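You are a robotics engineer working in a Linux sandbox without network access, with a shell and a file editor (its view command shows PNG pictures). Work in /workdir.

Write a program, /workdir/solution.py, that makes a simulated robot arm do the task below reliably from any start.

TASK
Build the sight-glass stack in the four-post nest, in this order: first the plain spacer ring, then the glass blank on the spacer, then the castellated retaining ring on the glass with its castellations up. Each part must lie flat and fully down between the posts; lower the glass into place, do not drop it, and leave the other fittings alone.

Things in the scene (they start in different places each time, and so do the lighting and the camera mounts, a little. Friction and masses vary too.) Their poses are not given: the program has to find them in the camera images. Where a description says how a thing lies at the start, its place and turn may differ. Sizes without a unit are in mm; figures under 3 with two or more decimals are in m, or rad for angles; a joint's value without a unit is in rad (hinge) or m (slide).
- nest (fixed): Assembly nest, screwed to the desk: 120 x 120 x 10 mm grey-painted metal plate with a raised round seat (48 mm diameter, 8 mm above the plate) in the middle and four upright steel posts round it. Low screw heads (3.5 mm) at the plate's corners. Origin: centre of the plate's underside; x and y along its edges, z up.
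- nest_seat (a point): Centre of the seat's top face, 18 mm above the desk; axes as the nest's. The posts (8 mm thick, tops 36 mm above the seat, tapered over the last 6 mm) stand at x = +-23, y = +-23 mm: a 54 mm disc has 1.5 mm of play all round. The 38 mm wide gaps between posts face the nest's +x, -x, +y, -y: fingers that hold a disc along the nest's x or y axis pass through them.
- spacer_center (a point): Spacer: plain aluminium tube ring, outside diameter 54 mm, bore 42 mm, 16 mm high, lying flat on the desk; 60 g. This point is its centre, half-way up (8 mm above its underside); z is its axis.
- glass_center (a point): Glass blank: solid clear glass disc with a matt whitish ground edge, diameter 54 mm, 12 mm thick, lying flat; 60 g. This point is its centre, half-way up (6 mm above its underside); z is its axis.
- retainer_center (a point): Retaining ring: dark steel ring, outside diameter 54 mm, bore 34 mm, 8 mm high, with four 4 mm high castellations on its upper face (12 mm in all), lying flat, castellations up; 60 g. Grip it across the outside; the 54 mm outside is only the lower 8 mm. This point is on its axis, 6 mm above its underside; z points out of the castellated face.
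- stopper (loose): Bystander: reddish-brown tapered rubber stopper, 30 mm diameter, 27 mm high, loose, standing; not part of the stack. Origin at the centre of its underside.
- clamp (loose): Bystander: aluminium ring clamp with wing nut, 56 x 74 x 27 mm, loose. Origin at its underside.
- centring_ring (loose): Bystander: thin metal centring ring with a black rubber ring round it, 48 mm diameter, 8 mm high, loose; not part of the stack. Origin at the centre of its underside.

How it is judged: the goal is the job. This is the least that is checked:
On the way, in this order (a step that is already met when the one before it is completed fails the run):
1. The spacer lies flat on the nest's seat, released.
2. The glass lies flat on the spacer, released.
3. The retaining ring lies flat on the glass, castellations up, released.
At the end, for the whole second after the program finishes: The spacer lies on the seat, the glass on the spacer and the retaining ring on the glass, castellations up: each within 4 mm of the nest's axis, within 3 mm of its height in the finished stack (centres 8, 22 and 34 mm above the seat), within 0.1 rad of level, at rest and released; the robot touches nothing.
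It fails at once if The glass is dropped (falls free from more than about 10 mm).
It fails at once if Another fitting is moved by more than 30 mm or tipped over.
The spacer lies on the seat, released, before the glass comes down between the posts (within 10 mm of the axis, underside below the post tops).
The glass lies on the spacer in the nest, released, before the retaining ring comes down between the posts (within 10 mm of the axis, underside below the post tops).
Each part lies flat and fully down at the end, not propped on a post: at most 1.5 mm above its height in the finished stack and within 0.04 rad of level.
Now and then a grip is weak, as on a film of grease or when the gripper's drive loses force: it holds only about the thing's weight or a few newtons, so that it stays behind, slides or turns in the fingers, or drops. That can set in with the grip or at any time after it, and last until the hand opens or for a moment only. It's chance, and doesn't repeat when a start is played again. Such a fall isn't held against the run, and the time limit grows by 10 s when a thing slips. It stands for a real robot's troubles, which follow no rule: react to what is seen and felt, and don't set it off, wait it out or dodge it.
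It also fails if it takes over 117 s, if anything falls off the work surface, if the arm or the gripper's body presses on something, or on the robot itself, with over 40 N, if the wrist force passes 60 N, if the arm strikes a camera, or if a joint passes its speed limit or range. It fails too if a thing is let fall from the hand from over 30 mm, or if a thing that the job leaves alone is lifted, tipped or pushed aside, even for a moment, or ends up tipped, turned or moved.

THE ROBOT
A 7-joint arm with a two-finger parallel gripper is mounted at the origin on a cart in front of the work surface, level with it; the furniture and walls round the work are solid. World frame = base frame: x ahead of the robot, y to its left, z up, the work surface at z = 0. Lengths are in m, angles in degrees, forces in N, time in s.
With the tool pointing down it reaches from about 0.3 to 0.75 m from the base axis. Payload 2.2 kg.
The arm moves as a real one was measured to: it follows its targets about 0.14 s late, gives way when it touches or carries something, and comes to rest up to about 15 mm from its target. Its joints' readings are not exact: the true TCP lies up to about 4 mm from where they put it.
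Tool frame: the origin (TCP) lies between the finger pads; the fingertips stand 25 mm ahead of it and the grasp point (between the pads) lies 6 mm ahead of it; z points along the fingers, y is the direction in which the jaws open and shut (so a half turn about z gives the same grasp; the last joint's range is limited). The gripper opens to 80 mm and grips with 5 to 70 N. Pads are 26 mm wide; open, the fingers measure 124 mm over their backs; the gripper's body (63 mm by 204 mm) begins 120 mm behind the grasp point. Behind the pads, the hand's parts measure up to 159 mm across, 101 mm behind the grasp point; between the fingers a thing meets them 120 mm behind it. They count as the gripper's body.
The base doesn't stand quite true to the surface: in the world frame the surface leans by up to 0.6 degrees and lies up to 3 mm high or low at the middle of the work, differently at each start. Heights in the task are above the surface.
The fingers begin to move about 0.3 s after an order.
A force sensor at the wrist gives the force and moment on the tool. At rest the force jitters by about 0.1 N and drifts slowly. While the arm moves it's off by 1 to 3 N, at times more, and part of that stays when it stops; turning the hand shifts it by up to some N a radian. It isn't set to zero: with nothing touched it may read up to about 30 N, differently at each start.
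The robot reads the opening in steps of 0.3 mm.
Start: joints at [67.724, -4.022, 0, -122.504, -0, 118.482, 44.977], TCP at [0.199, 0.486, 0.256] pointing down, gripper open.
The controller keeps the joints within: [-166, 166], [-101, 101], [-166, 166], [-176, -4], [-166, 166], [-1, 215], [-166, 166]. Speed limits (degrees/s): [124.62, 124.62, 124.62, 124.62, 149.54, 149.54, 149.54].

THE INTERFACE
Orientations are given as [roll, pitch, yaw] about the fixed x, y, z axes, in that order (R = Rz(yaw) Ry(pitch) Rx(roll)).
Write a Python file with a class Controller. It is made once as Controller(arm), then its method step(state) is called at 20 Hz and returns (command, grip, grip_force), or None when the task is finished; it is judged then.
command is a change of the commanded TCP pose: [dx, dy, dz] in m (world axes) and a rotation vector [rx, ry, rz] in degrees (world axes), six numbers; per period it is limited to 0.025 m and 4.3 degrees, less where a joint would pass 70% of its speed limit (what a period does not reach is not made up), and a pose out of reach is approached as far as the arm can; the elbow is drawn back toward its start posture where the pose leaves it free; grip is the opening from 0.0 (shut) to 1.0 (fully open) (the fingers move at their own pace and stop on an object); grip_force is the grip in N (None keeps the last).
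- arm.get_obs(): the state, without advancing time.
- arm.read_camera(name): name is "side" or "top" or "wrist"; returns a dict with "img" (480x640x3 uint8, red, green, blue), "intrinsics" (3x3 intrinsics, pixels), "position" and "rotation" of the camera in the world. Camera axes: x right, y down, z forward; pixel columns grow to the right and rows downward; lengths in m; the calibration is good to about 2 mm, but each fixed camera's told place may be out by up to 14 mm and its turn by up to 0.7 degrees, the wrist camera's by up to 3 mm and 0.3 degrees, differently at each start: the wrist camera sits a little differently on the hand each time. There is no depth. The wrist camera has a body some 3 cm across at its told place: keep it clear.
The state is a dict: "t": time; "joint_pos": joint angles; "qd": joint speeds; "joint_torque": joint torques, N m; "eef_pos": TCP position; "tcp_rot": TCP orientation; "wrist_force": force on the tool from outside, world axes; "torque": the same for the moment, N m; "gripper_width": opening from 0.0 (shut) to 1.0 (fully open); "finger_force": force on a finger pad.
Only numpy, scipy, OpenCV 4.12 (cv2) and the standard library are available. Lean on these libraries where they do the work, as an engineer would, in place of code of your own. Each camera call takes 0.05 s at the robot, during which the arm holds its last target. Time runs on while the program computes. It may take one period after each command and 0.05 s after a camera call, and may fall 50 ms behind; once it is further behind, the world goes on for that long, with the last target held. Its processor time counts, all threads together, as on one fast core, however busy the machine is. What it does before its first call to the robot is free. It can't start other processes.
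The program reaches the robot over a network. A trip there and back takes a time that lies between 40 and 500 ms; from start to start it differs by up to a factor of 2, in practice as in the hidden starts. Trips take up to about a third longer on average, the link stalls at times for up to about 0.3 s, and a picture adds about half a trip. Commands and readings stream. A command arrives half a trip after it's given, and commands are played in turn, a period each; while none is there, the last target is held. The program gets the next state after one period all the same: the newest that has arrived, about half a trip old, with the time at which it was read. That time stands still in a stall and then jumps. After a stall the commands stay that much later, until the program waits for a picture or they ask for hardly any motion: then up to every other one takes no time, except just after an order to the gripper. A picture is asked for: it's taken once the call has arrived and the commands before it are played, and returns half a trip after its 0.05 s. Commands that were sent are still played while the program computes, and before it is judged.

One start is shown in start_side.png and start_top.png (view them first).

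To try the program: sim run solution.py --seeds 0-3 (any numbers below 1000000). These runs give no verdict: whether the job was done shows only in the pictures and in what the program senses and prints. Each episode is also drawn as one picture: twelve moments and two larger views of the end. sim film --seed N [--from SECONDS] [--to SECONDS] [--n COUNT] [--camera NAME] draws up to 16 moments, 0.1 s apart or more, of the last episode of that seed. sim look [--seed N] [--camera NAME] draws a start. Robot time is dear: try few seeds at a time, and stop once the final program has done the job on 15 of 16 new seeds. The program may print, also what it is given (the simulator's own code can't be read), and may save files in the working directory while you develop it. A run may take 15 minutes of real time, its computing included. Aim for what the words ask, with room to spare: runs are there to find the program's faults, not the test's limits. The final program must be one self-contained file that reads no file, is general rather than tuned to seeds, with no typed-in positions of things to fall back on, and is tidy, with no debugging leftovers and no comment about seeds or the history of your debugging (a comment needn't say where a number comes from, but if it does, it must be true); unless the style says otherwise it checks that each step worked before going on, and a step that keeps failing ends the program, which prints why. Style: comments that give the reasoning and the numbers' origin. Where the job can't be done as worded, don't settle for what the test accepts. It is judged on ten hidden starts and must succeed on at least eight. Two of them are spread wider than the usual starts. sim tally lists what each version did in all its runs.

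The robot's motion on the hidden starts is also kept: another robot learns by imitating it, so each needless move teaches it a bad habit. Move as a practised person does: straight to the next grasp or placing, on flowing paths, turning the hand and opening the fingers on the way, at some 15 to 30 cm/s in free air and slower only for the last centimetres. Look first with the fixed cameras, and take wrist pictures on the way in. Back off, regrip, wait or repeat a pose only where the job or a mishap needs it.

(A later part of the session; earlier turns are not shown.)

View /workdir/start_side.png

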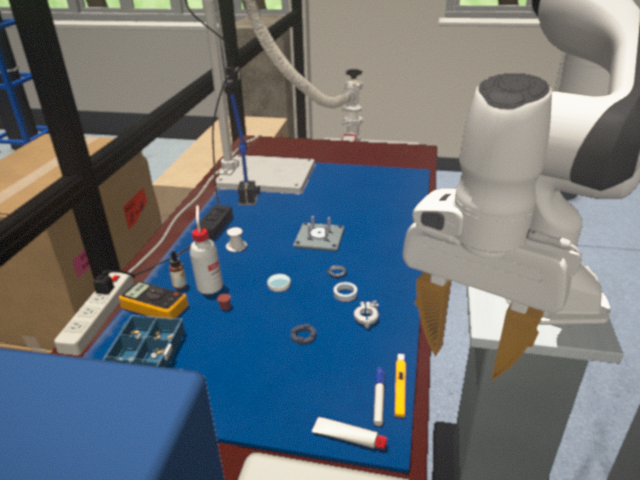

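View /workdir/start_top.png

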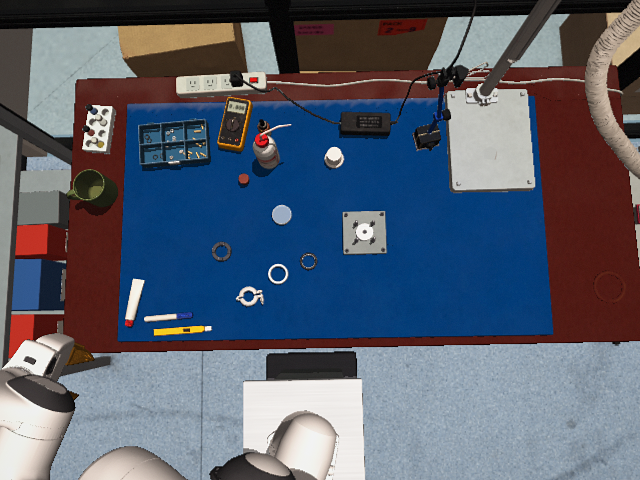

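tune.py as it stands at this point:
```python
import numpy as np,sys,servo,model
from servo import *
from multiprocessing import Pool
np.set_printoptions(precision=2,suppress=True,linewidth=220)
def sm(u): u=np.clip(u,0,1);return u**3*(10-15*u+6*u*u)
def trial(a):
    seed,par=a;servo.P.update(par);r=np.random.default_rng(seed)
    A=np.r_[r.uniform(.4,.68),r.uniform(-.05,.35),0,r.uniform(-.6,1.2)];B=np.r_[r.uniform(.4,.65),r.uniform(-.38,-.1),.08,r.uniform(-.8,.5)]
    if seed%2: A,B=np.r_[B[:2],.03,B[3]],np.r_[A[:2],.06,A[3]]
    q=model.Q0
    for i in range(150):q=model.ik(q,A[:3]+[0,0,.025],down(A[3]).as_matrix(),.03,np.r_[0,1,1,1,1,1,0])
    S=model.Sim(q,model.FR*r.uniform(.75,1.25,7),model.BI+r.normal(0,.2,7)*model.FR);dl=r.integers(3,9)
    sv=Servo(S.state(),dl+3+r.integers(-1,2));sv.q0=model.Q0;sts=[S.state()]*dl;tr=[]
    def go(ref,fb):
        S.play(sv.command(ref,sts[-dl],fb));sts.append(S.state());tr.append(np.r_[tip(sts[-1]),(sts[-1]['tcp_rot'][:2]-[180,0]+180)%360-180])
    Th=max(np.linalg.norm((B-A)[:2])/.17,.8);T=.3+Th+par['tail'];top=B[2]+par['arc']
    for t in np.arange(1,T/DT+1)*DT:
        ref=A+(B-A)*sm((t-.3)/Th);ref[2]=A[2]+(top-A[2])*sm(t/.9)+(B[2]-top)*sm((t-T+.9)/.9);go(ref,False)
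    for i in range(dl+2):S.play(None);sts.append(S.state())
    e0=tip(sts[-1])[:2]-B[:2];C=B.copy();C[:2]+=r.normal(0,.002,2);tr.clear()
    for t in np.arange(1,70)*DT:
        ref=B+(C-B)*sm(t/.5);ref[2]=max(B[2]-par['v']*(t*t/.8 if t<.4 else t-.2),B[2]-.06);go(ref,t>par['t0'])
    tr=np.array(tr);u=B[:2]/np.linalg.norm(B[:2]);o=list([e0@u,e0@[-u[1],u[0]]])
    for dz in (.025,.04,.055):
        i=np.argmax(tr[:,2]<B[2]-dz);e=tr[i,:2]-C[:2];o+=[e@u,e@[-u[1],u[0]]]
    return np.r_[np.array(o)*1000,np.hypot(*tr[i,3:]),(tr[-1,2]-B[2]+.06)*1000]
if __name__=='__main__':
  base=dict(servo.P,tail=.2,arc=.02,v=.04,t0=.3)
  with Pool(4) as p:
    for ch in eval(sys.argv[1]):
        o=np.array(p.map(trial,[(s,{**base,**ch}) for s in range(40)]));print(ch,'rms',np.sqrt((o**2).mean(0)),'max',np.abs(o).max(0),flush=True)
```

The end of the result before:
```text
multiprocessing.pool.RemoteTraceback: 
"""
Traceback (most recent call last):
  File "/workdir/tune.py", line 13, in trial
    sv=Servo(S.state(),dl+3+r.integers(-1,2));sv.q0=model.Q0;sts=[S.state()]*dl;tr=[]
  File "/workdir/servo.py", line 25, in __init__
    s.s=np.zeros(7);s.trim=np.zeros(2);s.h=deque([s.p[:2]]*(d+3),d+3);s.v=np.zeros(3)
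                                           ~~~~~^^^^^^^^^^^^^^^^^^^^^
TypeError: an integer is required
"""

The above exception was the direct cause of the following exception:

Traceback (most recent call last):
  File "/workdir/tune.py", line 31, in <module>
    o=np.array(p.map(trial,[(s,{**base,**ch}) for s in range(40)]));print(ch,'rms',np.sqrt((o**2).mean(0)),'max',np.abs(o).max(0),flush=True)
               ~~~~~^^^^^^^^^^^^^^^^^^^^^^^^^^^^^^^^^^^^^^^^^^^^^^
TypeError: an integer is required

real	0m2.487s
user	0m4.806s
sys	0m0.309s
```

```bash
cd /workdir; sed -i 's/dl+3+r.integers(-1,2)/int(dl+3+r.integers(-1,2))/' tune.py; time OMP_NUM_THREADS=1 python3 tune.py "[{},dict(g=0),dict(al=0),dict(sw=0),dict(swt=1),dict(al=.4),dict(th=.4),dict(th=.05),dict(arc=0),dict(tail=.45),dict(t0=0),dict(t0=.6),dict(g=.7),dict(lead=.05)]"
```

```text
{} rms [ 44.12  14.32  17.    40.99  16.88  40.63  16.86  40.65  18.25 188.07] max [ 276.57   57.24   85.34  221.69   85.34  221.69   85.34  221.69  113.81 1057.16]
{'g': 0} rms [176.95 106.47  95.47 150.28 107.54 156.72 107.55 156.73  17.14  56.63] max [868.66 565.86 574.73 616.58 574.73 616.58 574.73 616.58  74.38 357.54]
{'al': 0} rms [44.12 14.32 92.78 23.64 92.01 63.11 91.97 63.12 18.18 26.15] max [276.57  57.24 574.52 114.8  574.52 371.56 574.52 371.56  91.5  160.64]
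{'sw': 0} rms [ 44.12  14.32 183.33  48.52 183.33  45.12 183.32  45.17  35.94  11.57] max [ 276.57   57.24 1020.85  246.47 1020.85  246.47 1020.85  246.47  183.6    55.3 ]
{'swt': 1} rms [44.12 14.32 77.55 47.63 77.51 47.34 77.5  47.34 14.84 38.65] max [276.57  57.24 482.41 194.18 482.41 194.18 482.41 194.18  76.36 243.92]
{'al': 0.4} rms [ 44.12  14.32 216.24  65.37 216.23  65.15 216.23  65.14  10.07  78.97] max [ 276.57   57.24 1150.09  384.63 1150.09  384.63 1150.09  384.63   45.6   481.31]
{'th': 0.4} rms [183.87  62.61 332.5   99.06 332.5   97.6  332.52  97.64  26.12 134.62] max [ 881.47  296.69 1402.44  497.27 1402.44  497.27 1402.44  497.27  131.73  774.83]
{'th': 0.05} rms [161.13  73.89 195.84  91.84 195.83  91.69 172.94  88.87  17.44 168.25] max [842.18 442.22 795.92 414.98 795.92 414.98 795.92 414.98  72.3  777.27]
{'arc': 0} rms [192.73  61.75 238.85  58.51 222.47  84.8  222.47  84.71  30.62 157.95] max [810.38 258.97 998.71 267.76 998.71 437.59 998.71 437.59 140.83 926.41]
{'tail': 0.45} rms [102.64  23.63  88.44  59.36  88.41  59.    88.4   58.93   5.25   9.87] max [636.97 139.18 554.47 338.13 554.47 338.13 554.47 338.13  31.52  44.48]
{'t0': 0} rms [ 44.12  14.32 113.72  38.73 108.13  50.64 162.58 142.38  25.97  28.99] max [276.57  57.24 643.42 212.79 643.42 212.79 768.19 841.67 147.27 179.26]
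{'t0': 0.6} rms [ 44.12  14.32  92.41  22.7   92.39  22.1  142.29  66.84  15.04 175.35] max [ 276.57   57.24  561.6   113.77  561.6   113.77  697.52  398.85   68.8  1099.91]
{'g': 0.7} rms [119.59  80.03 269.05  73.76 269.05  73.76 206.21  66.06  18.37  81.94] max [ 658.    387.88 1444.77  328.42 1444.77  328.42  944.87  328.42   72.91  518.02]
{'lead': 0.05} rms [238.72  47.68 130.55  45.15 130.53  44.84 130.53  44.84  11.45  69.21] max [1069.54  205.63  625.49  179.87  625.49  179.87  625.49  179.87   59.5   437.38]

real	3m13.401s
user	11m22.230s
sys	0m0.400s
```

```bash
cd /workdir; python3 - <<'E'
s=open('tune.py').read()
s=s.replace("for i in range(150):q=model.ik(q,A[:3]+[0,0,.025],down(A[3]).as_matrix(),.03,np.r_[0,1,1,1,1,1,0])","""Z=np.r_[.1995,.4858,.231,1.18]
    for i in range(40):W=Z+(A-Z)*min(1,i/20);q=model.ik(q,W[:3]+[0,0,.025],down(W[3]).as_matrix(),.15,np.r_[0,1,1,1,1,1,0])""")
open('tune.py','w').write(s)
E
time OMP_NUM_THREADS=1 python3 tune.py "[{},dict(g=0),dict(al=0),dict(sw=0),dict(swt=1),dict(al=.4),dict(th=.4),dict(th=.05),dict(arc=0),dict(tail=.45),dict(t0=0),dict(t0=.6),dict(g=.7),dict(lead=.05)]"
```

```text
{} rms [1.79 1.29 0.53 0.51 0.3  0.28 0.23 0.35 0.29 1.87] max [3.75 3.9  1.25 1.43 1.07 1.18 0.48 1.25 0.63 3.51]
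{'g': 0} rms [6.51 1.82 0.93 0.74 0.77 0.75 2.91 1.37 0.78 3.63] max [10.64  5.72  2.82  1.62  2.1   1.9  11.41  6.38  1.27  6.2 ]
{'al': 0} rms [1.79 1.29 1.23 1.08 1.16 1.08 1.24 1.07 0.24 2.02] max [3.75 3.9  2.35 2.22 2.3  2.23 2.64 1.93 0.6  3.65]
{'sw': 0} rms [1.79 1.29 0.57 0.51 0.43 0.28 0.39 0.36 0.24 1.36] max [3.75 3.9  1.22 1.52 1.48 1.1  1.29 1.38 0.61 3.47]
{'swt': 1} rms [1.79 1.29 0.53 0.44 0.3  0.3  0.23 0.28 0.26 1.87] max [3.75 3.9  1.24 0.93 1.06 1.29 0.48 1.45 0.55 3.51]
{'al': 0.4} rms [1.79 1.29 0.49 0.5  0.32 0.29 0.21 0.37 0.29 1.87] max [3.75 3.9  1.06 1.13 1.15 1.1  0.55 1.51 0.66 3.5 ]
{'th': 0.4} rms [1.61 1.31 0.75 0.46 0.44 0.23 0.34 0.34 0.31 1.94] max [3.61 3.26 1.64 1.51 1.15 0.82 1.02 1.13 0.63 3.54]
{'th': 0.05} rms [1.96 1.4  0.59 0.61 0.23 0.29 0.2  0.34 0.3  1.48] max [3.89 4.16 1.44 1.63 0.52 1.12 0.53 1.37 0.63 3.33]
{'arc': 0} rms [1.36 1.41 0.51 0.55 0.37 0.27 0.27 0.32 0.29 1.87] max [3.04 3.39 1.16 1.09 1.43 1.08 0.68 1.2  0.63 3.45]
{'tail': 0.45} rms [1.4  1.19 0.4  0.5  0.19 0.26 0.23 0.24 0.29 1.87] max [2.74 2.6  0.96 1.44 0.54 1.08 0.48 0.71 0.63 3.49]
{'t0': 0} rms [1.79 1.29 0.67 0.69 0.4  0.58 0.23 0.33 0.29 1.86] max [3.75 3.9  2.45 1.92 1.67 2.21 0.59 1.22 0.64 3.51]
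{'t0': 0.6} rms [1.79 1.29 0.5  0.53 0.31 0.4  0.24 0.32 0.29 1.88] max [3.75 3.9  1.09 1.8  0.92 1.17 0.6  1.21 0.62 3.5 ]
{'g': 0.7} rms [2.81 1.32 0.62 0.55 0.37 0.29 0.31 0.29 0.35 1.36] max [5.5  3.65 1.67 1.23 1.22 1.19 0.65 1.04 0.76 2.82]
{'lead': 0.05} rms [1.69 1.23 0.53 0.64 0.37 0.33 0.21 0.38 0.29 2.24] max [3.51 2.98 1.35 1.5  1.55 1.09 0.5  1.37 0.63 3.91]

real	2m59.538s
user	10m31.846s
sys	0m0.414s
```

```bash
cd /workdir; cat > p_vision.py <<'E'
"""Build the sight-glass stack (spacer, glass, retaining ring) in the four-post nest.

The fixed cameras give a rough layout and a map of what is in the way. One wrist picture on the
way in to each grasp and each placing gives the fine position. Heights are felt, not computed:
the hand goes down until the wrist sensor meets the desk or the stack.

Lengths are in m, angles in rad, forces in N. A pose of the hand is (x, y, z, yaw) of the point
midway between the fingertips, with the fingers pointing down.
"""
from collections import deque, namedtuple

import cv2
import numpy as np
from scipy import ndimage
from scipy.optimize import least_squares
from scipy.spatial.transform import Rotation

cv2.setNumThreads(1)    # all threads' time is charged, so more threads gain nothing

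# ---------------------------------------------------------------- sizes from the task description
# wall: height of the 54 mm outside; rest: height of the underside over the seat in the stack.
Part = namedtuple("Part", "name bore wall rest dark")
PARTS = (Part("spacer", 0.021, 0.016, 0.000, False),
         Part("glass", 0.000, 0.012, 0.016, False),
         Part("retainer", 0.017, 0.008, 0.028, True))
RADIUS = 0.027
PLATE_HALF, PLATE_TOP = 0.060, 0.010
SEAT = 0.018            # over the desk
POSTS = 0.036           # over the seat
TIP = 0.025             # fingertips ahead of the TCP
STROKE = 0.080
DT = 0.05
UP = np.array([0.0, 0.0, 1.0])


def euler(angles):
    return Rotation.from_euler("xyz", angles, degrees=True)


def ring(count):
    """Unit vectors spread evenly round the z axis."""
    a = np.arange(count) * 2 * np.pi / count
    return np.c_[np.cos(a), np.sin(a), np.zeros(count)]


# ------------------------------------------------------------------------------------------ vision
class View:
    """One picture, with its camera geometry and the images derived from it."""

    def __init__(self, shot):
        self.K = np.asarray(shot["intrinsics"], float)
        self.R = euler(shot["rotation"]).as_matrix()
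        self.origin = np.array(shot["position"], float)
        self.rgb = shot["img"].astype(np.float32)
        red, green, blue = cv2.split(self.rgb)
        # Red over blue is below 0.35 on the blue mat, lit or shaded, and above 0.65 on all the
        # fittings. The +5 keeps noise down in the dark.
        self.solid = np.clip(((red + 5) / (blue + 5) - 0.35) / 0.3, 0, 1)
        # Linear in the colours, so its steepest slope lies on the true outline, and nearly zero on
        # the mat, so shadows there make no edge.
        self.relief = red - 0.25 * blue
        orange = (red > 1.5 * blue + 10) & (green > 1.2 * blue + 5)
        self.fingers = cv2.dilate(orange.astype(np.uint8), np.ones((7, 7), np.uint8))

    def project(self, points):
        p = (points - self.origin) @ self.R @ self.K.T
        return p[..., :2] / p[..., 2:]

    @staticmethod
    def sample(image, pixels, outside=0):
        return cv2.remap(image, pixels.astype(np.float32), None, cv2.INTER_LINEAR,
                         borderValue=outside)

    def plan(self, image, z, grid):
        """The image laid out on a grid in the horizontal plane at height z."""
        plane = np.c_[[0, grid.cell, 0], [grid.cell, 0, 0], np.r_[grid.corner, z] - self.origin]
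        return cv2.warpPerspective(image, self.K @ self.R.T @ plane, grid.shape[::-1],
                                   flags=cv2.INTER_LINEAR | cv2.WARP_INVERSE_MAP)


class Grid:
    """Square cells on the desk; rows run along x and columns along y."""

    def __init__(self, centre, half, cell):
        self.corner, self.cell = np.asarray(centre, float) - half, cell
        self.shape = tuple(int(n) for n in np.round(2 * np.array(half) / cell) + 1)

    def place(self, index):
        return self.corner + np.asarray(index) * self.cell

    def read(self, image, points):
        index = np.round((points[..., :2] - self.corner) / self.cell).astype(int)
        index = np.clip(index, 0, np.array(self.shape) - 1)
        return image[index[..., 0], index[..., 1]]


def desk_grid(cell):
    """All that the arm can reach in front of it, and a hand's width more."""
    return Grid((0.58, 0.0), (0.34, 0.66), cell)


def fit_outline(view, outline, guess, spread, reaches, on_mat=True, hidden=None):
    """Move a model's outline onto the picture's edges.

    outline(params) gives points with their outward normals and tangents. Each pass looks for the
    edge within `reach` pixels of each point, then solves for the parameters, held weakly to
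    guess +- spread. Returns them and the share of the points in sight that lie on an edge.
    """
    guess, params, share = np.array(guess, float), np.array(guess, float), 0.0
    hidden = view.fingers if hidden is None else hidden | view.fingers
    for reach in reaches:
        points, outward, along = outline(params)
        at = view.project(points)
        normal = (view.project(points + 1e-4 * along) - at)[:, ::-1] * [1, -1]
        normal *= np.sign(np.sum(normal * (view.project(points + 1e-4 * outward) - at), 1))[:, None]
        normal /= np.linalg.norm(normal, axis=1)[:, None]
        steps = np.arange(-reach - 1, reach + 1.1, 0.5)
        rays = at[:, None] + steps[:, None] * normal[:, None]
        if on_mat:
            slope = -ndimage.gaussian_filter1d(view.sample(view.relief, rays), 1.5, 1, 1)
        else:
            slope = np.linalg.norm(
                ndimage.gaussian_filter1d(view.sample(view.rgb, rays), 1.5, 1, 1), axis=2)
            slope *= np.exp(-0.5 * (steps / reach) ** 2)    # of two edges, prefer the nearer
        rows, peak = np.arange(len(at)), 1 + slope[:, 1:-1].argmax(1)
        before, top, after = (slope[rows, peak + i] for i in (-1, 0, 1))
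        vertex = np.clip((after - before) / (2 * (2 * top - before - after) + 1e-6), -1, 1)
        edge = at + (steps[peak] + 0.5 * vertex)[:, None] * normal
        in_sight = view.sample(hidden, rays, outside=1).max(1) == 0
        use = in_sight & (top > 1.5)    # grey levels per half pixel; noise stays below 1
        if use.sum() < 12:
            return params, 0.0

        def misfit(p):
            gaps = np.sum((view.project(outline(p)[0][use]) - edge[use]) * normal[use], 1)
            return np.r_[gaps, 0.5 * (p - guess) / spread]

        result = least_squares(misfit, params, x_scale=spread, loss="cauchy",
                               f_scale=max(0.5, reach / 6), max_nfev=8)
        params = result.x
        share = np.sum(np.abs(result.fun[:use.sum()]) < 1.0) / in_sight.sum()
    return params, share


def disc_outline(view, part):
    """Silhouette of a part. Parameters: centre of its underside, then its axis' x and y."""
    spokes = ring(90)

    def outline(p):
        axis = np.r_[p[3:5], 1.0] / np.sqrt(1 + p[3:5] @ p[3:5]) if len(p) > 3 else UP
        out = spokes - np.outer(spokes @ axis / (1 + axis[2]), axis + UP)
        rim = p[:3] + RADIUS * out
        # Where the wall faces away from the camera, the upper rim makes the silhouette.
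        upper = np.sum((view.origin - rim) * out, 1) < 0
        return rim + np.outer(upper * part.wall, axis), out, np.cross(axis, out)
    return outline


def plate_outline(view):
    """Silhouette of the nest's plate. Parameters: centre of its underside, then its yaw."""
    sides = np.repeat(ring(4), 30, axis=0)
    shift = np.tile(np.linspace(-0.9, 0.9, 30), 4)[:, None]    # the corners are rounded

    def outline(p):
        out = Rotation.from_rotvec(p[3] * UP).apply(sides)
        along = np.cross(UP, out)
        rim = p[:3] + PLATE_HALF * (out + shift * along)
        upper = np.sum((view.origin - rim) * out, 1) < 0
        return rim + np.outer(upper * (PLATE_TOP - 0.001), UP), out, along    # 1 mm bevel
    return outline


def find_discs(view, grid, z=0.008):
    """Round things of about the parts' size on the mat, as (centre, {part: mismatch})."""
    solid = view.solid * (1 - view.fingers)
    span = np.arange(-round(0.036 / grid.cell), round(0.036 / grid.cell) + 1) * grid.cell
    r = np.hypot(*np.meshgrid(span, span))
    rim, around = (r > 0.021) & (r < 0.026), (r > 0.030) & (r < 0.036)
    response = cv2.filter2D(view.plan(solid, z, grid), -1, rim / rim.sum() - around / around.sum())
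    peaks = np.argwhere((response > 0.4) & (response == ndimage.maximum_filter(response, 15)))
    spokes, radii = ring(36), np.arange(0.0005, 0.036, 0.001)
    found = []
    for centre in grid.place(peaks):
        for _ in range(2):    # measure the outer radius along each spoke, and centre on that
            pixels = view.project(np.r_[centre, z] + radii[:, None] * spokes[:, None])
            cover = view.sample(view.solid, pixels)
            seen = view.sample(view.fingers, pixels[:, 15:], outside=1).max(1) == 0
            seen |= seen.sum() < 18
            outer = 0.022 + 0.001 * cover[seen, 22:].sum(1)
            basis = np.c_[spokes[seen, :2], np.ones(seen.sum())]
            circle = np.linalg.lstsq(basis, outer, rcond=None)[0]
            centre = centre + circle[:2]
        ragged = np.std(outer - basis @ circle)
        bore = np.median(0.001 * (1 - cover[seen, :23]).sum(1))
        colour = np.median(view.sample(view.rgb, pixels[seen, 22:25]), axis=(0, 1))
        mismatch = {}
        for part in PARTS:
            mismatch[part] = (((circle[2] - RADIUS - 0.0007) / 0.0012) ** 2 + (ragged / 0.0008) ** 2
                              + ((bore - max(part.bore - 0.0012, 0)) / 0.002) ** 2)
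        found.append((centre, mismatch, circle[2], ragged, bore, colour))
    return found


def find_nest(view):
    """The 120 mm square on the mat, as (x, y, z, yaw); None if there is none."""
    grid = desk_grid(0.002)
    mask = (view.plan(view.solid, PLATE_TOP, grid) > 0.5).astype(np.uint8)
    mask = cv2.morphologyEx(mask, cv2.MORPH_OPEN, np.ones((5, 5), np.uint8))
    best, least = None, 0.03
    for contour in cv2.findContours(mask, cv2.RETR_LIST, cv2.CHAIN_APPROX_SIMPLE)[0]:
        (column, row), size, angle = cv2.minAreaRect(contour)
        sides = np.r_[size, np.sqrt(cv2.contourArea(contour))] * grid.cell
        error = np.abs(sides - 2 * PLATE_HALF).sum()
        if error < least:
            best, least = np.r_[grid.place((row, column)), 0.0, -np.radians(angle)], error
    return best
E
cat > t1.py <<'E'
from p_vision import *
import pickle,glob,time
np.set_printoptions(precision=3,suppress=True,linewidth=200)
log,pics=pickle.load(open('d/p1.pkl','rb'))
rows=[]
for f in sorted(glob.glob('looks/top*'))+[f'pics/look_{i}.png' for i in range(1,7)]:
    v=View({**pics[0],'img':cv2.imread(f)[:,:,::-1]});t=time.time();D=find_discs(v,desk_grid(.002));N=find_nest(v);t=time.time()-t
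    s=f[-10:]
    for p in PARTS:
        o=sorted(D,key=lambda d:d[1][p])[:2];a=o[0]
        s+=' | %s %.1f/%.0f R%.1f g%.1f b%.1f c%d'%(p.name[0],a[1][p],o[1][1][p],a[2]*1e3,a[3]*1e3,a[4]*1e3,a[5][0])
    print(s,N,len(D),'%.2f'%t)
for d in D: print(d[0],np.array(d[2:5])*1e3,d[5])
for i,k in ((3,1),(4,1),(5,1),(6,2),(7,2),(8,2),(12,0),(13,0),(14,0),(15,0),(17,0),(18,0)):
    v=View(pics[i]);p=PARTS[k];t=time.time();D=find_discs(v,Grid(pics[i]['cmd'][:2],(.13,.13),.002));a=min(D,key=lambda d:d[1][p])
    x,sh=fit_outline(v,disc_outline(v,p),np.r_[a[0],0],np.array([.01]*3),(6,3));print(i,p.name,a[0]*1e3,a[1][p],np.array(a[2:5])*1e3,a[5],x*1e3,sh,time.time()-t)
N=find_nest(View(pics[0]));print(N)
for i in (9,10,11):
    v=View(pics[i]);t=time.time();x,sh=fit_outline(v,plate_outline(v),N,np.array([.01,.01,.01,.1]),(30,8,3));print(x*1e3,sh,time.time()-t)
E
python3 t1.py
```

```text
top_10.png | s 0.8/5 R27.9 g0.5 b18.7 c235 | g 0.6/4 R28.0 g0.6 b0.0 c170 | r 2.1/3 R26.2 g0.5 b16.3 c95 [ 0.631 -0.148  0.    -0.409] 22 0.08
top_11.png | s 1.8/4 R28.7 g0.7 b18.5 c213 | g 0.6/5 R28.1 g0.6 b0.0 c153 | r 1.1/3 R26.8 g0.5 b16.4 c86 [ 0.4   -0.364  0.    -0.588] 21 0.07
top_12.png | s 0.4/5 R27.5 g0.4 b19.3 c246 | g 0.7/5 R27.5 g0.7 b0.0 c143 | r 1.7/3 R26.4 g0.5 b16.3 c81 [ 0.459 -0.216  0.    -0.424] 26 0.09
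top_13.png | s 0.6/4 R28.2 g0.5 b19.3 c245 | g 0.5/6 R28.0 g0.5 b0.0 c148 | r 1.1/4 R26.8 g0.5 b16.5 c81 [ 0.517 -0.194  0.    -0.286] 17 0.07
top_14.png | s 0.8/4 R28.2 g0.5 b19.2 c236 | g 1.1/7 R28.6 g0.6 b0.0 c154 | r 1.3/3 R26.5 g0.4 b16.3 c82 [ 0.464 -0.344  0.    -1.128] 21 0.07
top_15.png | s 0.6/4 R28.2 g0.5 b19.5 c229 | g 0.4/6 R27.8 g0.5 b0.0 c135 | r 0.8/4 R27.0 g0.5 b16.0 c82 [ 0.497 -0.319  0.    -0.555] 21 0.08
top_16.png | s 0.7/5 R27.6 g0.5 b18.6 c235 | g 0.4/4 R27.8 g0.5 b0.0 c147 | r 1.8/2 R26.2 g0.4 b16.0 c82 [ 0.569 -0.229  0.    -0.197] 23 0.10
top_17.png | s 2.1/3 R29.0 g0.7 b18.8 c221 | g 0.6/6 R28.2 g0.5 b0.0 c164 | r 0.7/4 R27.2 g0.5 b16.4 c79 [ 0.487 -0.338  0.    -0.153] 20 0.05
top_18.png | s 1.8/5 R28.2 g0.6 b17.9 c221 | g 0.4/4 R27.5 g0.5 b0.0 c178 | r 1.9/2 R28.2 g0.6 b17.9 c221 [ 0.433 -0.325  0.    -0.502] 18 0.08
top_19.png | s 0.3/6 R27.6 g0.3 b19.2 c238 | g 0.5/5 R27.4 g0.5 b0.0 c142 | r 2.0/3 R26.1 g0.4 b16.0 c76 [ 0.391 -0.172  0.    -0.528] 19 0.06
top_20.png | s 1.1/4 R28.2 g0.6 b18.7 c227 | g 1.1/4 R28.3 g0.7 b0.0 c146 | r 1.3/3 R26.6 g0.5 b16.4 c84 [ 0.519 -0.189  0.    -1.571] 25 0.08
top_21.png | s 0.6/5 R27.7 g0.5 b18.8 c223 | g 0.5/4 R27.3 g0.5 b0.0 c156 | r 2.1/3 R26.1 g0.4 b16.4 c82 [ 0.538 -0.258  0.    -0.532] 22 0.09
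top_22.png | s 0.7/6 R27.6 g0.5 b18.7 c236 | g 0.5/4 R27.5 g0.5 b0.0 c161 | r 1.2/2 R26.6 g0.4 b15.6 c95 [ 0.574 -0.242  0.    -1.425] 22 0.08
top_23.png | s 1.8/5 R28.5 g0.8 b18.4 c230 | g 0.7/5 R27.9 g0.6 b0.0 c158 | r 1.4/3 R26.5 g0.4 b16.1 c80 [ 0.531 -0.128  0.    -0.502] 27 0.09
top_24.png | s 0.5/4 R28.1 g0.4 b19.2 c222 | g 0.6/6 R28.0 g0.6 b0.0 c133 | r 1.2/3 R26.9 g0.7 b16.4 c82 [ 0.43  -0.173  0.    -1.571] 21 0.09
top_25.png | s 0.7/5 R27.7 g0.6 b18.9 c217 | g 0.5/5 R27.9 g0.5 b0.0 c152 | r 1.8/3 R26.3 g0.5 b16.5 c74 [ 0.519 -0.212  0.    -0.191] 24 0.09
top_26.png | s 1.1/5 R28.1 g0.6 b18.5 c235 | g 0.4/5 R27.4 g0.5 b0.0 c147 | r 1.6/2 R26.3 g0.4 b16.0 c79 [ 0.569 -0.322  0.    -1.326] 22 0.06
top_27.png | s 0.6/5 R27.6 g0.6 b19.1 c215 | g 0.5/5 R27.9 g0.5 b0.0 c162 | r 1.4/3 R26.5 g0.5 b16.0 c77 [ 0.46  -0.334  0.    -0.245] 28 0.08
top_28.png | s 0.8/3 R28.3 g0.5 b18.9 c241 | g 0.5/6 R28.0 g0.5 b0.0 c172 | r 1.1/3 R26.8 g0.5 b16.6 c81 [ 0.452 -0.124  0.    -0.552] 27 0.09
top_29.png | s 1.9/5 R28.6 g0.6 b18.2 c234 | g 0.5/5 R27.7 g0.6 b0.0 c177 | r 1.5/3 R26.4 g0.5 b16.2 c92 [ 0.514 -0.321  0.    -0.291] 25 0.07
top_30.png | s 0.7/5 R27.8 g0.6 b19.0 c206 | g 0.7/5 R27.6 g0.7 b0.0 c148 | r 1.5/3 R26.4 g0.5 b16.2 c64 [ 0.588 -0.317  0.    -1.488] 22 0.08
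top_31.png | s 0.9/5 R28.1 g0.5 b18.8 c232 | g 0.5/5 R27.7 g0.6 b0.0 c150 | r 1.5/3 R26.6 g0.6 b16.3 c103 [ 0.461 -0.186  0.    -0.059] 31 0.09
top_32.png | s 0.5/5 R27.7 g0.5 b19.1 c223 | g 0.6/4 R27.6 g0.6 b0.0 c140 | r 1.5/3 R26.5 g0.5 b16.2 c85 [ 0.376 -0.119  0.    -0.227] 20 0.10
top_33.png | s 1.4/5 R27.9 g0.6 b18.1 c228 | g 0.4/5 R27.5 g0.5 b0.0 c164 | r 1.5/2 R26.4 g0.5 b16.3 c95 [ 0.525 -0.184  0.    -0.306] 18 0.10
top_34.png | s 1.3/4 R28.5 g0.6 b18.7 c225 | g 0.4/5 R28.1 g0.5 b0.0 c147 | r 1.0/3 R26.9 g0.6 b16.4 c87 [ 0.427 -0.175  0.    -1.391] 19 0.08
top_35.png | s 0.3/4 R27.7 g0.4 b19.4 c237 | g 0.4/5 R27.7 g0.5 b0.0 c154 | r 1.0/4 R26.8 g0.4 b16.3 c81 [ 0.509 -0.232  0.    -1.058] 20 0.08
top_36.png | s 1.2/5 R28.1 g0.6 b18.2 c217 | g 0.6/5 R27.8 g0.6 b0.0 c150 | r 1.3/2 R26.5 g0.5 b16.1 c91 [ 0.383 -0.286  0.    -0.124] 24 0.08
top_37.png | s 0.7/4 R27.9 g0.5 b18.8 c234 | g 0.4/5 R27.7 g0.5 b0.0 c164 | r 1.0/3 R26.9 g0.6 b16.1 c82 [ 0.407 -0.14   0.    -1.36 ] 22 0.09
top_38.png | s 0.4/3 R28.0 g0.4 b19.2 c229 | g 0.4/5 R28.0 g0.4 b0.0 c142 | r 1.1/3 R26.7 g0.4 b16.6 c86 [ 0.456 -0.29   0.    -1.429] 20 0.09
top_39.png | s 1.0/4 R28.1 g0.6 b18.5 c240 | g 0.6/5 R27.9 g0.6 b0.0 c159 | r 1.6/2 R26.4 g0.4 b16.4 c89 [ 0.618 -0.212  0.    -0.233] 25 0.10
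top_40.png | s 0.9/4 R28.2 g0.5 b18.8 c240 | g 0.4/6 R27.9 g0.5 b0.0 c153 | r 1.0/3 R26.7 g0.4 b16.3 c83 [ 0.433 -0.217  0.    -0.571] 20 0.08
top_41.png | s 2.4/5 R28.7 g0.8 b18.2 c230 | g 0.4/5 R27.6 g0.5 b0.0 c160 | r 1.2/3 R26.6 g0.5 b16.0 c72 [ 0.498 -0.262  0.    -1.198] 19 0.08
top_42.png | s 0.6/5 R27.9 g0.6 b19.3 c233 | g 0.3/5 R27.6 g0.5 b0.0 c143 | r 1.2/4 R26.6 g0.5 b15.8 c82 [ 0.476 -0.168  0.    -1.38 ] 21 0.09
top_43.png | s 0.6/4 R28.0 g0.5 b19.4 c246 | g 0.5/5 R27.8 g0.6 b0.0 c156 | r 1.2/4 R26.6 g0.5 b16.4 c92 [ 0.517 -0.407  0.    -1.161] 33 0.11
top_44.png | s 1.0/4 R28.3 g0.5 b18.6 c197 | g 0.4/5 R27.9 g0.5 b0.0 c168 | r 1.3/3 R26.6 g0.5 b16.4 c76 [ 0.396 -0.176  0.    -1.012] 23 0.09
top_45.png | s 0.6/4 R28.0 g0.5 b19.4 c240 | g 0.7/5 R28.2 g0.6 b0.0 c160 | r 1.3/4 R26.7 g0.6 b16.3 c86 [ 0.553 -0.159  0.    -1.206] 23 0.09
look_1.png | s 0.6/4 R28.1 g0.5 b19.5 c215 | g 0.8/6 R28.5 g0.5 b0.0 c148 | r 0.8/4 R27.0 g0.5 b16.3 c86 [ 0.614 -0.146  0.    -1.03 ] 21 0.11
look_2.png | s 1.2/5 R28.1 g0.6 b18.3 c224 | g 0.4/5 R27.9 g0.5 b0.0 c171 | r 1.3/2 R26.5 g0.5 b15.9 c85 [ 0.386 -0.227  0.    -0.483] 25 0.10
look_3.png | s 1.5/5 R28.2 g0.7 b18.3 c216 | g 0.5/4 R27.5 g0.5 b0.0 c158 | r 1.5/2 R26.5 g0.5 b16.1 c86 [ 0.515 -0.337  0.    -1.48 ] 25 0.09
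look_4.png | s 0.6/4 R28.2 g0.5 b19.5 c242 | g 1.0/5 R28.5 g0.6 b0.0 c160 | r 0.9/4 R26.9 g0.5 b16.2 c94 [ 0.534 -0.267  0.    -0.494] 29 0.09
look_5.png | s 0.7/5 R27.4 g0.5 b18.7 c229 | g 0.5/4 R27.4 g0.5 b0.0 c146 | r 1.8/3 R26.4 g0.6 b16.1 c82 [ 0.531 -0.126  0.    -0.257] 23 0.08
look_6.png | s 0.6/5 R27.7 g0.5 b18.9 c218 | g 0.5/5 R27.5 g0.5 b0.0 c133 | r 2.3/3 R26.1 g0.5 b16.4 c84 [ 0.506 -0.28   0.    -0.185] 25 0.09
[0.234 0.302] [34.523  2.162  0.   ] [83.81  63.727 75.645]
[0.234 0.324] [34.583  2.156  0.   ] [115.273 116.961 137.684]
[0.236 0.361] [35.028  1.668  0.   ] [109.852 121.525 147.472]
[0.238 0.402] [35.39   1.105  0.   ] [120.691 130.375 155.042]
[0.236 0.426] [35.144  0.98   0.   ] [124.227 134.488 158.68 ]
[0.43  0.214] [28.422  3.215 13.75 ] [197.951 195.603 202.54 ]
[ 0.443 -0.036] [23.153  0.379 17.036] [24.336 53.701 90.91 ]
[ 0.473 -0.303] [33.77   2.025  0.   ] [163.268 170.987 188.2  ]
[ 0.484 -0.247] [33.927  1.983  0.   ] [168.594 176.244 193.14 ]
[ 0.529 -0.313] [33.761  2.047  0.   ] [163.085 171.327 186.984]
[ 0.539 -0.258] [33.966  2.006  0.   ] [168.619 176.555 193.733]
[0.568 0.083] [27.671  0.481 18.907] [218.551 211.838 216.394]
[0.575 0.233] [27.549  0.54   0.   ] [133.989 144.387 163.049]
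[ 0.595 -0.008] [26.076  0.488 16.406] [ 84.999  85.602 103.921]
[ 0.64  -0.608] [34.136  1.404  0.   ] [166.031 160.291 162.389]
[ 0.648 -0.436] [33.98   1.827  0.   ] [165.858 160.657 164.328]
[0.7  0.66] [36.  0.  0.] [128.484 128.791 135.473]
[0.708 0.584] [36.  0.  0.] [47.781 51.322 31.978]
[ 0.735 -0.095] [28.614  1.628  0.   ] [206.059 202.68  206.938]
[0.749 0.086] [32.869  1.583  0.   ] [79.278 75.023 80.393]
[0.78  0.095] [33.821  1.829  0.   ] [171.076 153.688 158.305]
[0.827 0.185] [35.451  1.111  0.   ] [45.    43.547 48.631]
[ 0.825 -0.228] [33.634  2.014  0.   ] [46.401 45.734 51.606]
[ 0.832 -0.151] [33.69   1.935  0.   ] [45.605 44.701 51.404]
[0.882 0.164] [36.  0.  0.] [69.098 59.492 59.324]
3 glass [585.296 222.396] 1.9502124018041203 [29.212  0.482  0.   ] [241. 247. 247.] [586.995 223.192   3.957] 1.0 0.05203986167907715
4 glass [585.47  222.358] 1.7354337564032707 [29.163  0.4    0.   ] [241.102 247.    247.   ] [587.05  223.091   3.915] 1.0 0.03973531723022461
5 glass [585.672 221.5  ] 2.0485405401884704 [29.271  0.463  0.   ] [241. 247. 247.] [586.811 222.457   1.929] 1.0 0.0408022403717041
6 retainer [720.108   7.851] 0.2286474696229804 [27.317  0.117 16.45 ] [134.978 141.792 151.734] [720.163   7.765   1.678] 1.0 0.03728532791137695
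7 retainer [720.196   7.745] 0.1980498730346822 [27.373  0.107 16.451] [132.385 139.    148.522] [720.243   7.646   1.515] 1.0 0.05473780632019043
8 retainer [720.065   7.336] 0.20044954774757462 [27.374  0.164 16.382] [106.523 111.623 118.997] [719.917   7.171   0.813] 1.0 0.041704654693603516
12 spacer [454.661 -47.171] 2.492976737104416 [29.299  0.574 18.896] [247. 247. 247.] [456.663 -46.904   2.666] 1.0 0.045990705490112305
13 spacer [454.7   -47.207] 2.7226714025387073 [29.251  0.647 18.537] [247.038 247.059 247.   ] [456.654 -46.846   2.933] 1.0 0.05733680725097656
14 spacer [454.237 -48.095] 7.227295880490192 [29.757  0.751 16.108] [247.131 247.    247.   ] [456.504 -47.286   2.746] 1.0 0.032076120376586914
15 spacer [454.195 -48.302] 9.683725746108651 [29.936  0.715 15.147] [247.004 247.    247.   ] [456.497 -47.341   2.477] 1.0 0.04630255699157715
17 spacer [454.371 -46.164] 2.85843397736834 [29.475  0.655 19.855] [247. 247. 247.] [456.052 -47.819   2.505] 1.0 0.045047760009765625
18 spacer [453.77 -46.33] 4.223760238271889 [29.902  0.735 20.023] [247. 247. 247.] [455.796 -47.987   2.03 ] 1.0 0.031076431274414062
[ 0.614 -0.146  0.    -1.03 ]
[  620.365  -148.654    -0.057 -1027.38 ] 0.5043478260869565 0.07923698425292969
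[  620.462  -148.787    -0.074 -1027.994] 0.49572649572649574 0.07496953010559082
[  620.25   -149.311     0.057 -1028.61 ] 0.4954128440366973 0.07367563247680664
```

```bash
cd /workdir; python3 - <<'E'
s=open('p_vision.py').read()
s=s.replace('''        if on_mat:
            slope = -ndimage.gaussian_filter1d(view.sample(view.relief, rays), 1.5, 1, 1)
''','''        coarse = reach > 6
        if on_mat:    # on a long ray, shadows on the thing itself would outdo its outline in relief
            signal = view.sample(view.solid, rays) * 50 if coarse else view.sample(view.relief, rays)
            slope = -ndimage.gaussian_filter1d(signal, 1.5, 1, 1)
''')
s=s.replace('''loss="cauchy",
                               f_scale=max(0.5, reach / 6), max_nfev=8)''','''max_nfev=8,
                               loss="soft_l1" if coarse else "cauchy", f_scale=max(0.5, reach / 8))''')
a=s.index('def find_discs');b=s.index('def find_nest')
s=s[:a]+'''def find_parts(view, grid):
    """For each part, the places on the mat where it may lie, the best match first."""
    z = 0.006    # about half-way up the parts
    span = np.arange(-round(0.036 / grid.cell), round(0.036 / grid.cell) + 1) * grid.cell
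    r = np.hypot(*np.meshgrid(span, span))
    rim, around = (r > 0.021) & (r < 0.026), (r > 0.030) & (r < 0.036)
    response = cv2.filter2D(view.plan(view.solid * (1 - view.fingers), z, grid), -1,
                            rim / rim.sum() - around / around.sum())
    peaks = np.argwhere((response > 0.4) & (response == ndimage.maximum_filter(response, 15)))
    spokes, radii = ring(36), np.arange(0.0005, 0.036, 0.001)
    matches = {part: [] for part in PARTS}
    for centre in grid.place(peaks):
        for _ in range(2):    # measure the outer radius along each spoke, and centre on that
            pixels = view.project(np.r_[centre, z] + radii[:, None] * spokes[:, None])
            seen = view.sample(view.fingers, pixels[:, 15:], outside=1).max(1) == 0
            if seen.sum() < 18:
                break
            cover = view.sample(view.solid, pixels[seen])
            glare = min(np.median(cover[:, -2:]), 0.6)
            cover = np.clip((cover - glare) / (1 - glare), 0, 1)
            outer = 0.022 + 0.001 * cover[:, 22:].sum(1)
            basis = np.c_[spokes[seen, :2], np.ones(seen.sum())]
            circle = np.linalg.lstsq(basis, outer, rcond=None)[0]
            centre = centre + circle[:2]
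        else:
            ragged = np.std(outer - basis @ circle)
            bore = 0.001 * np.median(np.sum(cover[:, :23] < 0.6, 1))
            colour = view.sample(view.rgb, pixels[seen])
            shine = np.median(colour[:, 22:25, 0]) / (np.median(colour[:, -3:, 2]) + 1)
            slant = np.linalg.norm(centre - view.origin[:2]) / view.origin[2]
            for part in PARTS:
                smear = slant * part.wall / np.pi    # mean width of the wall seen at a slant
                # Each feature over its scatter. The radius tells the retainer from the 48 mm
                # centring ring, raggedness tells the spacer from the clamp, and against the mat's
                # blue the dark steel shines less than 0.9, the aluminium and the glass more.
                errors = np.array([(circle[2] - RADIUS - smear + 0.0005) / 0.0012,
                                   ragged / (0.0004 + 0.4 * smear),
                                   (bore - max(part.bore - smear, 0)) / 0.002,
                                   max((shine - 0.9) * (1 if part.dark else -1), 0) / 0.15])
                matches[part].append((errors @ errors, tuple(centre)))
    return {part: [(np.array(centre),cost) for cost, centre in sorted(found) if cost < 120]
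            for part, found in matches.items()}


'''+s[b:]
s+='''

class Obstacles:
    """Height of what stands on the mat, carved from its silhouettes in the two fixed cameras."""

    def __init__(self, top, side, known):
        self.grid = grid = desk_grid(0.005)
        self.cells = grid.place(np.stack(np.indices(grid.shape), -1))
        masks = []
        for view in (top, side):
            masks.append((view.solid > 0.5).astype(np.uint8))
        mat = ndimage.label(masks[0] == 0)[0]
        mat = np.argwhere(mat == np.bincount(mat.ravel())[1:].argmax() + 1)[:, ::-1]
        hull = cv2.fillConvexPoly(np.zeros_like(masks[0]), cv2.convexHull(mat.astype(np.int32)), 1)
        masks[0] = masks[0] & cv2.erode(hull, np.ones((15, 15), np.uint8))
        near = np.zeros(grid.shape, np.uint8)
        for centre in known:
            near[np.linalg.norm(self.cells - centre, axis=2) < 0.1] = 1
        pad = 10
        a = top.plan(top.solid, 0.006, grid) * near
        b = np.pad(side.plan(side.solid, 0.006, grid), pad)
        score = cv2.matchTemplate(b, a, cv2.TM_CCORR)
        shift = (np.array(np.unravel_index(score.argmax(), score.shape)) - pad) * grid.cell
        print(shift)
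        side.origin[:2] -= shift
        blobs = ndimage.label(masks[0], np.ones((3, 3)))[0].astype(np.float32)
        masks[1] = cv2.dilate(masks[1], np.ones((3, 3), np.uint8))
        self.height = np.zeros(grid.shape)
        standing = np.ones(grid.shape, np.uint8)
        for z in np.arange(0.005, 0.3, 0.01):
            standing &= top.plan(masks[0], z, grid) & side.plan(masks[1], z, grid)
            self.height[standing > 0] = z + 0.005
'''
open('p_vision.py','w').write(s)
E
cat > t1.py <<'E'
from p_vision import *
import pickle,glob,time
np.set_printoptions(precision=3,suppress=True,linewidth=200)
log,pics=pickle.load(open('d/p1.pkl','rb'))
for f in sorted(glob.glob('looks/top*'))+[f'pics/look_{i}.png' for i in range(1,7)]:
    v=View({**pics[0],'img':cv2.imread(f)[:,:,::-1]});D=find_parts(v,desk_grid(.002))
    print(f[-10:],[np.array([c for _,c in D[p][:2]]).round(1) for p in PARTS])
for i,k in ((3,1),(4,1),(5,1),(6,2),(7,2),(8,2),(12,0),(13,0),(14,0),(15,0),(17,0),(18,0)):
    v=View(pics[i]);D=find_parts(v,Grid(pics[i]['cmd'][:2],(.13,.13),.002));print(k,[np.array([c for _,c in D[p][:2]]).round(1) for p in PARTS])
N=find_nest(View(pics[0]));print(N)
for i in (9,10,11):
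    v=View(pics[i]);t=time.time();x,sh=fit_outline(v,plate_outline(v),N,np.array([.01,.01,.01,.1]),(40,8,3));print(x*1e3,sh,time.time()-t)
top,side=View(pics[0]),View(pics[1]);D=find_parts(top,desk_grid(.002))
t=time.time();O=Obstacles(top,side,[D[p][0][0] for p in PARTS]+[N[:2]]);print(time.time()-t)
im=cv2.applyColorMap((O.height/.3*255).astype(np.uint8)[::-1,::-1],cv2.COLORMAP_TURBO)
cv2.imwrite('m.png',cv2.resize(im,None,fx=6,fy=6,interpolation=cv2.INTER_NEAREST))
def tri(a,b):
    A=np.zeros((3,3));B=np.zeros(3)
    for v,p in ((top,a),(side,b)):
        d=v.R@np.linalg.solve(v.K,[*p,1]);d/=np.linalg.norm(d);M=np.eye(3)-np.outer(d,d);A+=M;B+=M@v.origin
    return np.linalg.solve(A,B)
print('cap',tri((259,127),(193.5,228)),'nozzle',tri((289,112),(191,203)),'spool',tri((333.5,142),(227,228.5)))
E
python3 t1.py
```

View /workdir/m.png

```text
top_10.png [array([0.5, 6.6]), array([0.6, 4.3]), array([1.6, 8.6])]
top_11.png [array([0.9, 6.5]), array([1.4, 6.2]), array([1.1, 6.9])]
top_12.png [array([1.5, 7.1]), array([0.6, 5.2]), array([1. , 8.9])]
top_13.png [array([1.1, 5.7]), array([1.1, 5.7]), array([0.8, 7. ])]
top_14.png [array([1.1, 7.3]), array([0.8, 7.5]), array([0.6, 7.6])]
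top_15.png [array([0.9, 8.1]), array([1.1, 6.5]), array([0.6, 7.8])]
top_16.png [array([0.7, 9.4]), array([0.4, 4.2]), array([1. , 8.4])]
top_17.png [array([1.2, 4.6]), array([1.7, 6. ]), array([0.8, 6.7])]
top_18.png [array([0.9, 6.3]), array([0.7, 4.7]), array([1.4, 8.4])]
top_19.png [array([0.4, 9.3]), array([0.5, 4.9]), array([1.1, 8. ])]
top_20.png [array([1.6, 6.7]), array([1.6, 4.6]), array([1.1, 8.1])]
top_21.png [array([0.7, 7.6]), array([0.7, 4.7]), array([1.1, 9. ])]
top_22.png [array([0.7, 7.4]), array([1. , 4.5]), array([0.7, 8.2])]
top_23.png [array([0.8, 6.5]), array([1.5, 5.2]), array([0.7, 8. ])]
top_24.png [array([1.2, 7.3]), array([1.1, 5.9]), array([1.2, 7.2])]
top_25.png [array([1.3, 9.5]), array([0.6, 5.6]), array([1.1, 8. ])]
top_26.png [array([0.5, 9. ]), array([1.5, 5.4]), array([0.9, 9.1])]
top_27.png [array([1.2, 8. ]), array([0.5, 4.7]), array([0.9, 8.6])]
top_28.png [array([0.8, 7.4]), array([1.1, 6.9]), array([0.9, 7.7])]
top_29.png [array([0.6, 4.7]), array([1.3, 5.1]), array([0.9, 8.7])]
top_30.png [array([ 0.9, 11.4]), array([0.9, 5.1]), array([0.9, 8.8])]
top_31.png [array([0.8, 4.9]), array([0.8, 5.1]), array([1.5, 8.2])]
top_32.png [array([0.8, 8. ]), array([0.6, 4.6]), array([0.8, 8.8])]
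top_33.png [array([1. , 6.3]), array([1.4, 5.2]), array([0.9, 8.4])]
top_34.png [array([0.9, 4.8]), array([1. , 5.6]), array([0.8, 7.6])]
top_35.png [array([1.7, 6.3]), array([1. , 5.7]), array([0.7, 8.8])]
top_36.png [array([0.4, 7.5]), array([1.2, 5.7]), array([1.1, 7.7])]
top_37.png [array([0.8, 6.2]), array([1.2, 5.4]), array([0.9, 8.2])]
top_38.png [array([0.7, 6.7]), array([0.6, 6. ]), array([0.7, 7.7])]
top_39.png [array([0.7, 6.8]), array([0.7, 5. ]), array([0.8, 8.9])]
top_40.png [array([1.3, 6.6]), array([1.9, 6.6]), array([0.5, 7.4])]
top_41.png [array([1.3, 9.3]), array([1.1, 5.6]), array([0.7, 7.9])]
top_42.png [array([1.9, 8.3]), array([0.9, 5.6]), array([0.7, 7.3])]
top_43.png [array([1.9, 5. ]), array([0.8, 4.9]), array([0.8, 8.1])]
top_44.png [array([0.7, 7.5]), array([0.9, 5.2]), array([0.8, 7.9])]
top_45.png [array([2.7, 5.9]), array([0.7, 5.4]), array([1.2, 7.4])]
look_1.png [array([2.3, 3.5]), array([1.1, 6.1]), array([0.8, 7.5])]
look_2.png [array([1. , 8.3]), array([0.6, 4.8]), array([0.9, 8.1])]
look_3.png [array([0.5, 7.8]), array([0.7, 4.6]), array([1.1, 8.5])]
look_4.png [array([1.7, 5.8]), array([0.8, 5.9]), array([0.8, 6.7])]
look_5.png [array([1. , 8.1]), array([0.9, 4.4]), array([1.2, 8.8])]
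look_6.png [array([0.8, 7.1]), array([0.5, 4.9]), array([1.3, 9.1])]
1 [array([ 64.7, 102.5]), array([ 3.3, 55.8]), array([27.2, 73.2])]
1 [array([ 64.3, 101.7]), array([ 2.9, 55.5]), array([26.9, 72.5])]
1 [array([75.3, 98.1]), array([ 2.8, 48.6]), array([34.5, 71.4])]
2 [array([ 3.4, 99.2]), array([12.9, 73.1]), array([ 0.3, 91.2])]
2 [array([ 3.3, 98. ]), array([12.1, 73.1]), array([ 0.4, 91.3])]
2 [array([ 2.9, 91.6]), array([10.8, 32. ]), array([  0.4, 101.1])]
0 [array([  3. , 115.9]), array([ 34.3, 103.9]), array([ 10.6, 107.2])]
0 [array([  3.1, 115.4]), array([ 34.3, 104. ]), array([ 10.5, 107. ])]
0 [array([3.9]), array([95.1]), array([9.1])]
0 [array([3.7]), array([94.9]), array([9.1])]
0 [array([2.1]), array([103.1]), array([10.4])]
0 [array([2.5]), array([103.7]), array([12.3])]
[ 0.614 -0.146  0.    -1.03 ]
[  628.502  -162.125     0.141 -1029.499] 1.0 0.04227256774902344
[  628.594  -162.218     0.147 -1029.456] 1.0 0.06328582763671875
[  628.327  -162.594     0.548 -1028.714] 1.0 0.05673813819885254
[ 0.005 -0.015]
0.07421088218688965
cap [0.756 0.101 0.156] nozzle [0.787 0.026 0.177] spool [ 0.747 -0.083  0.044]
```

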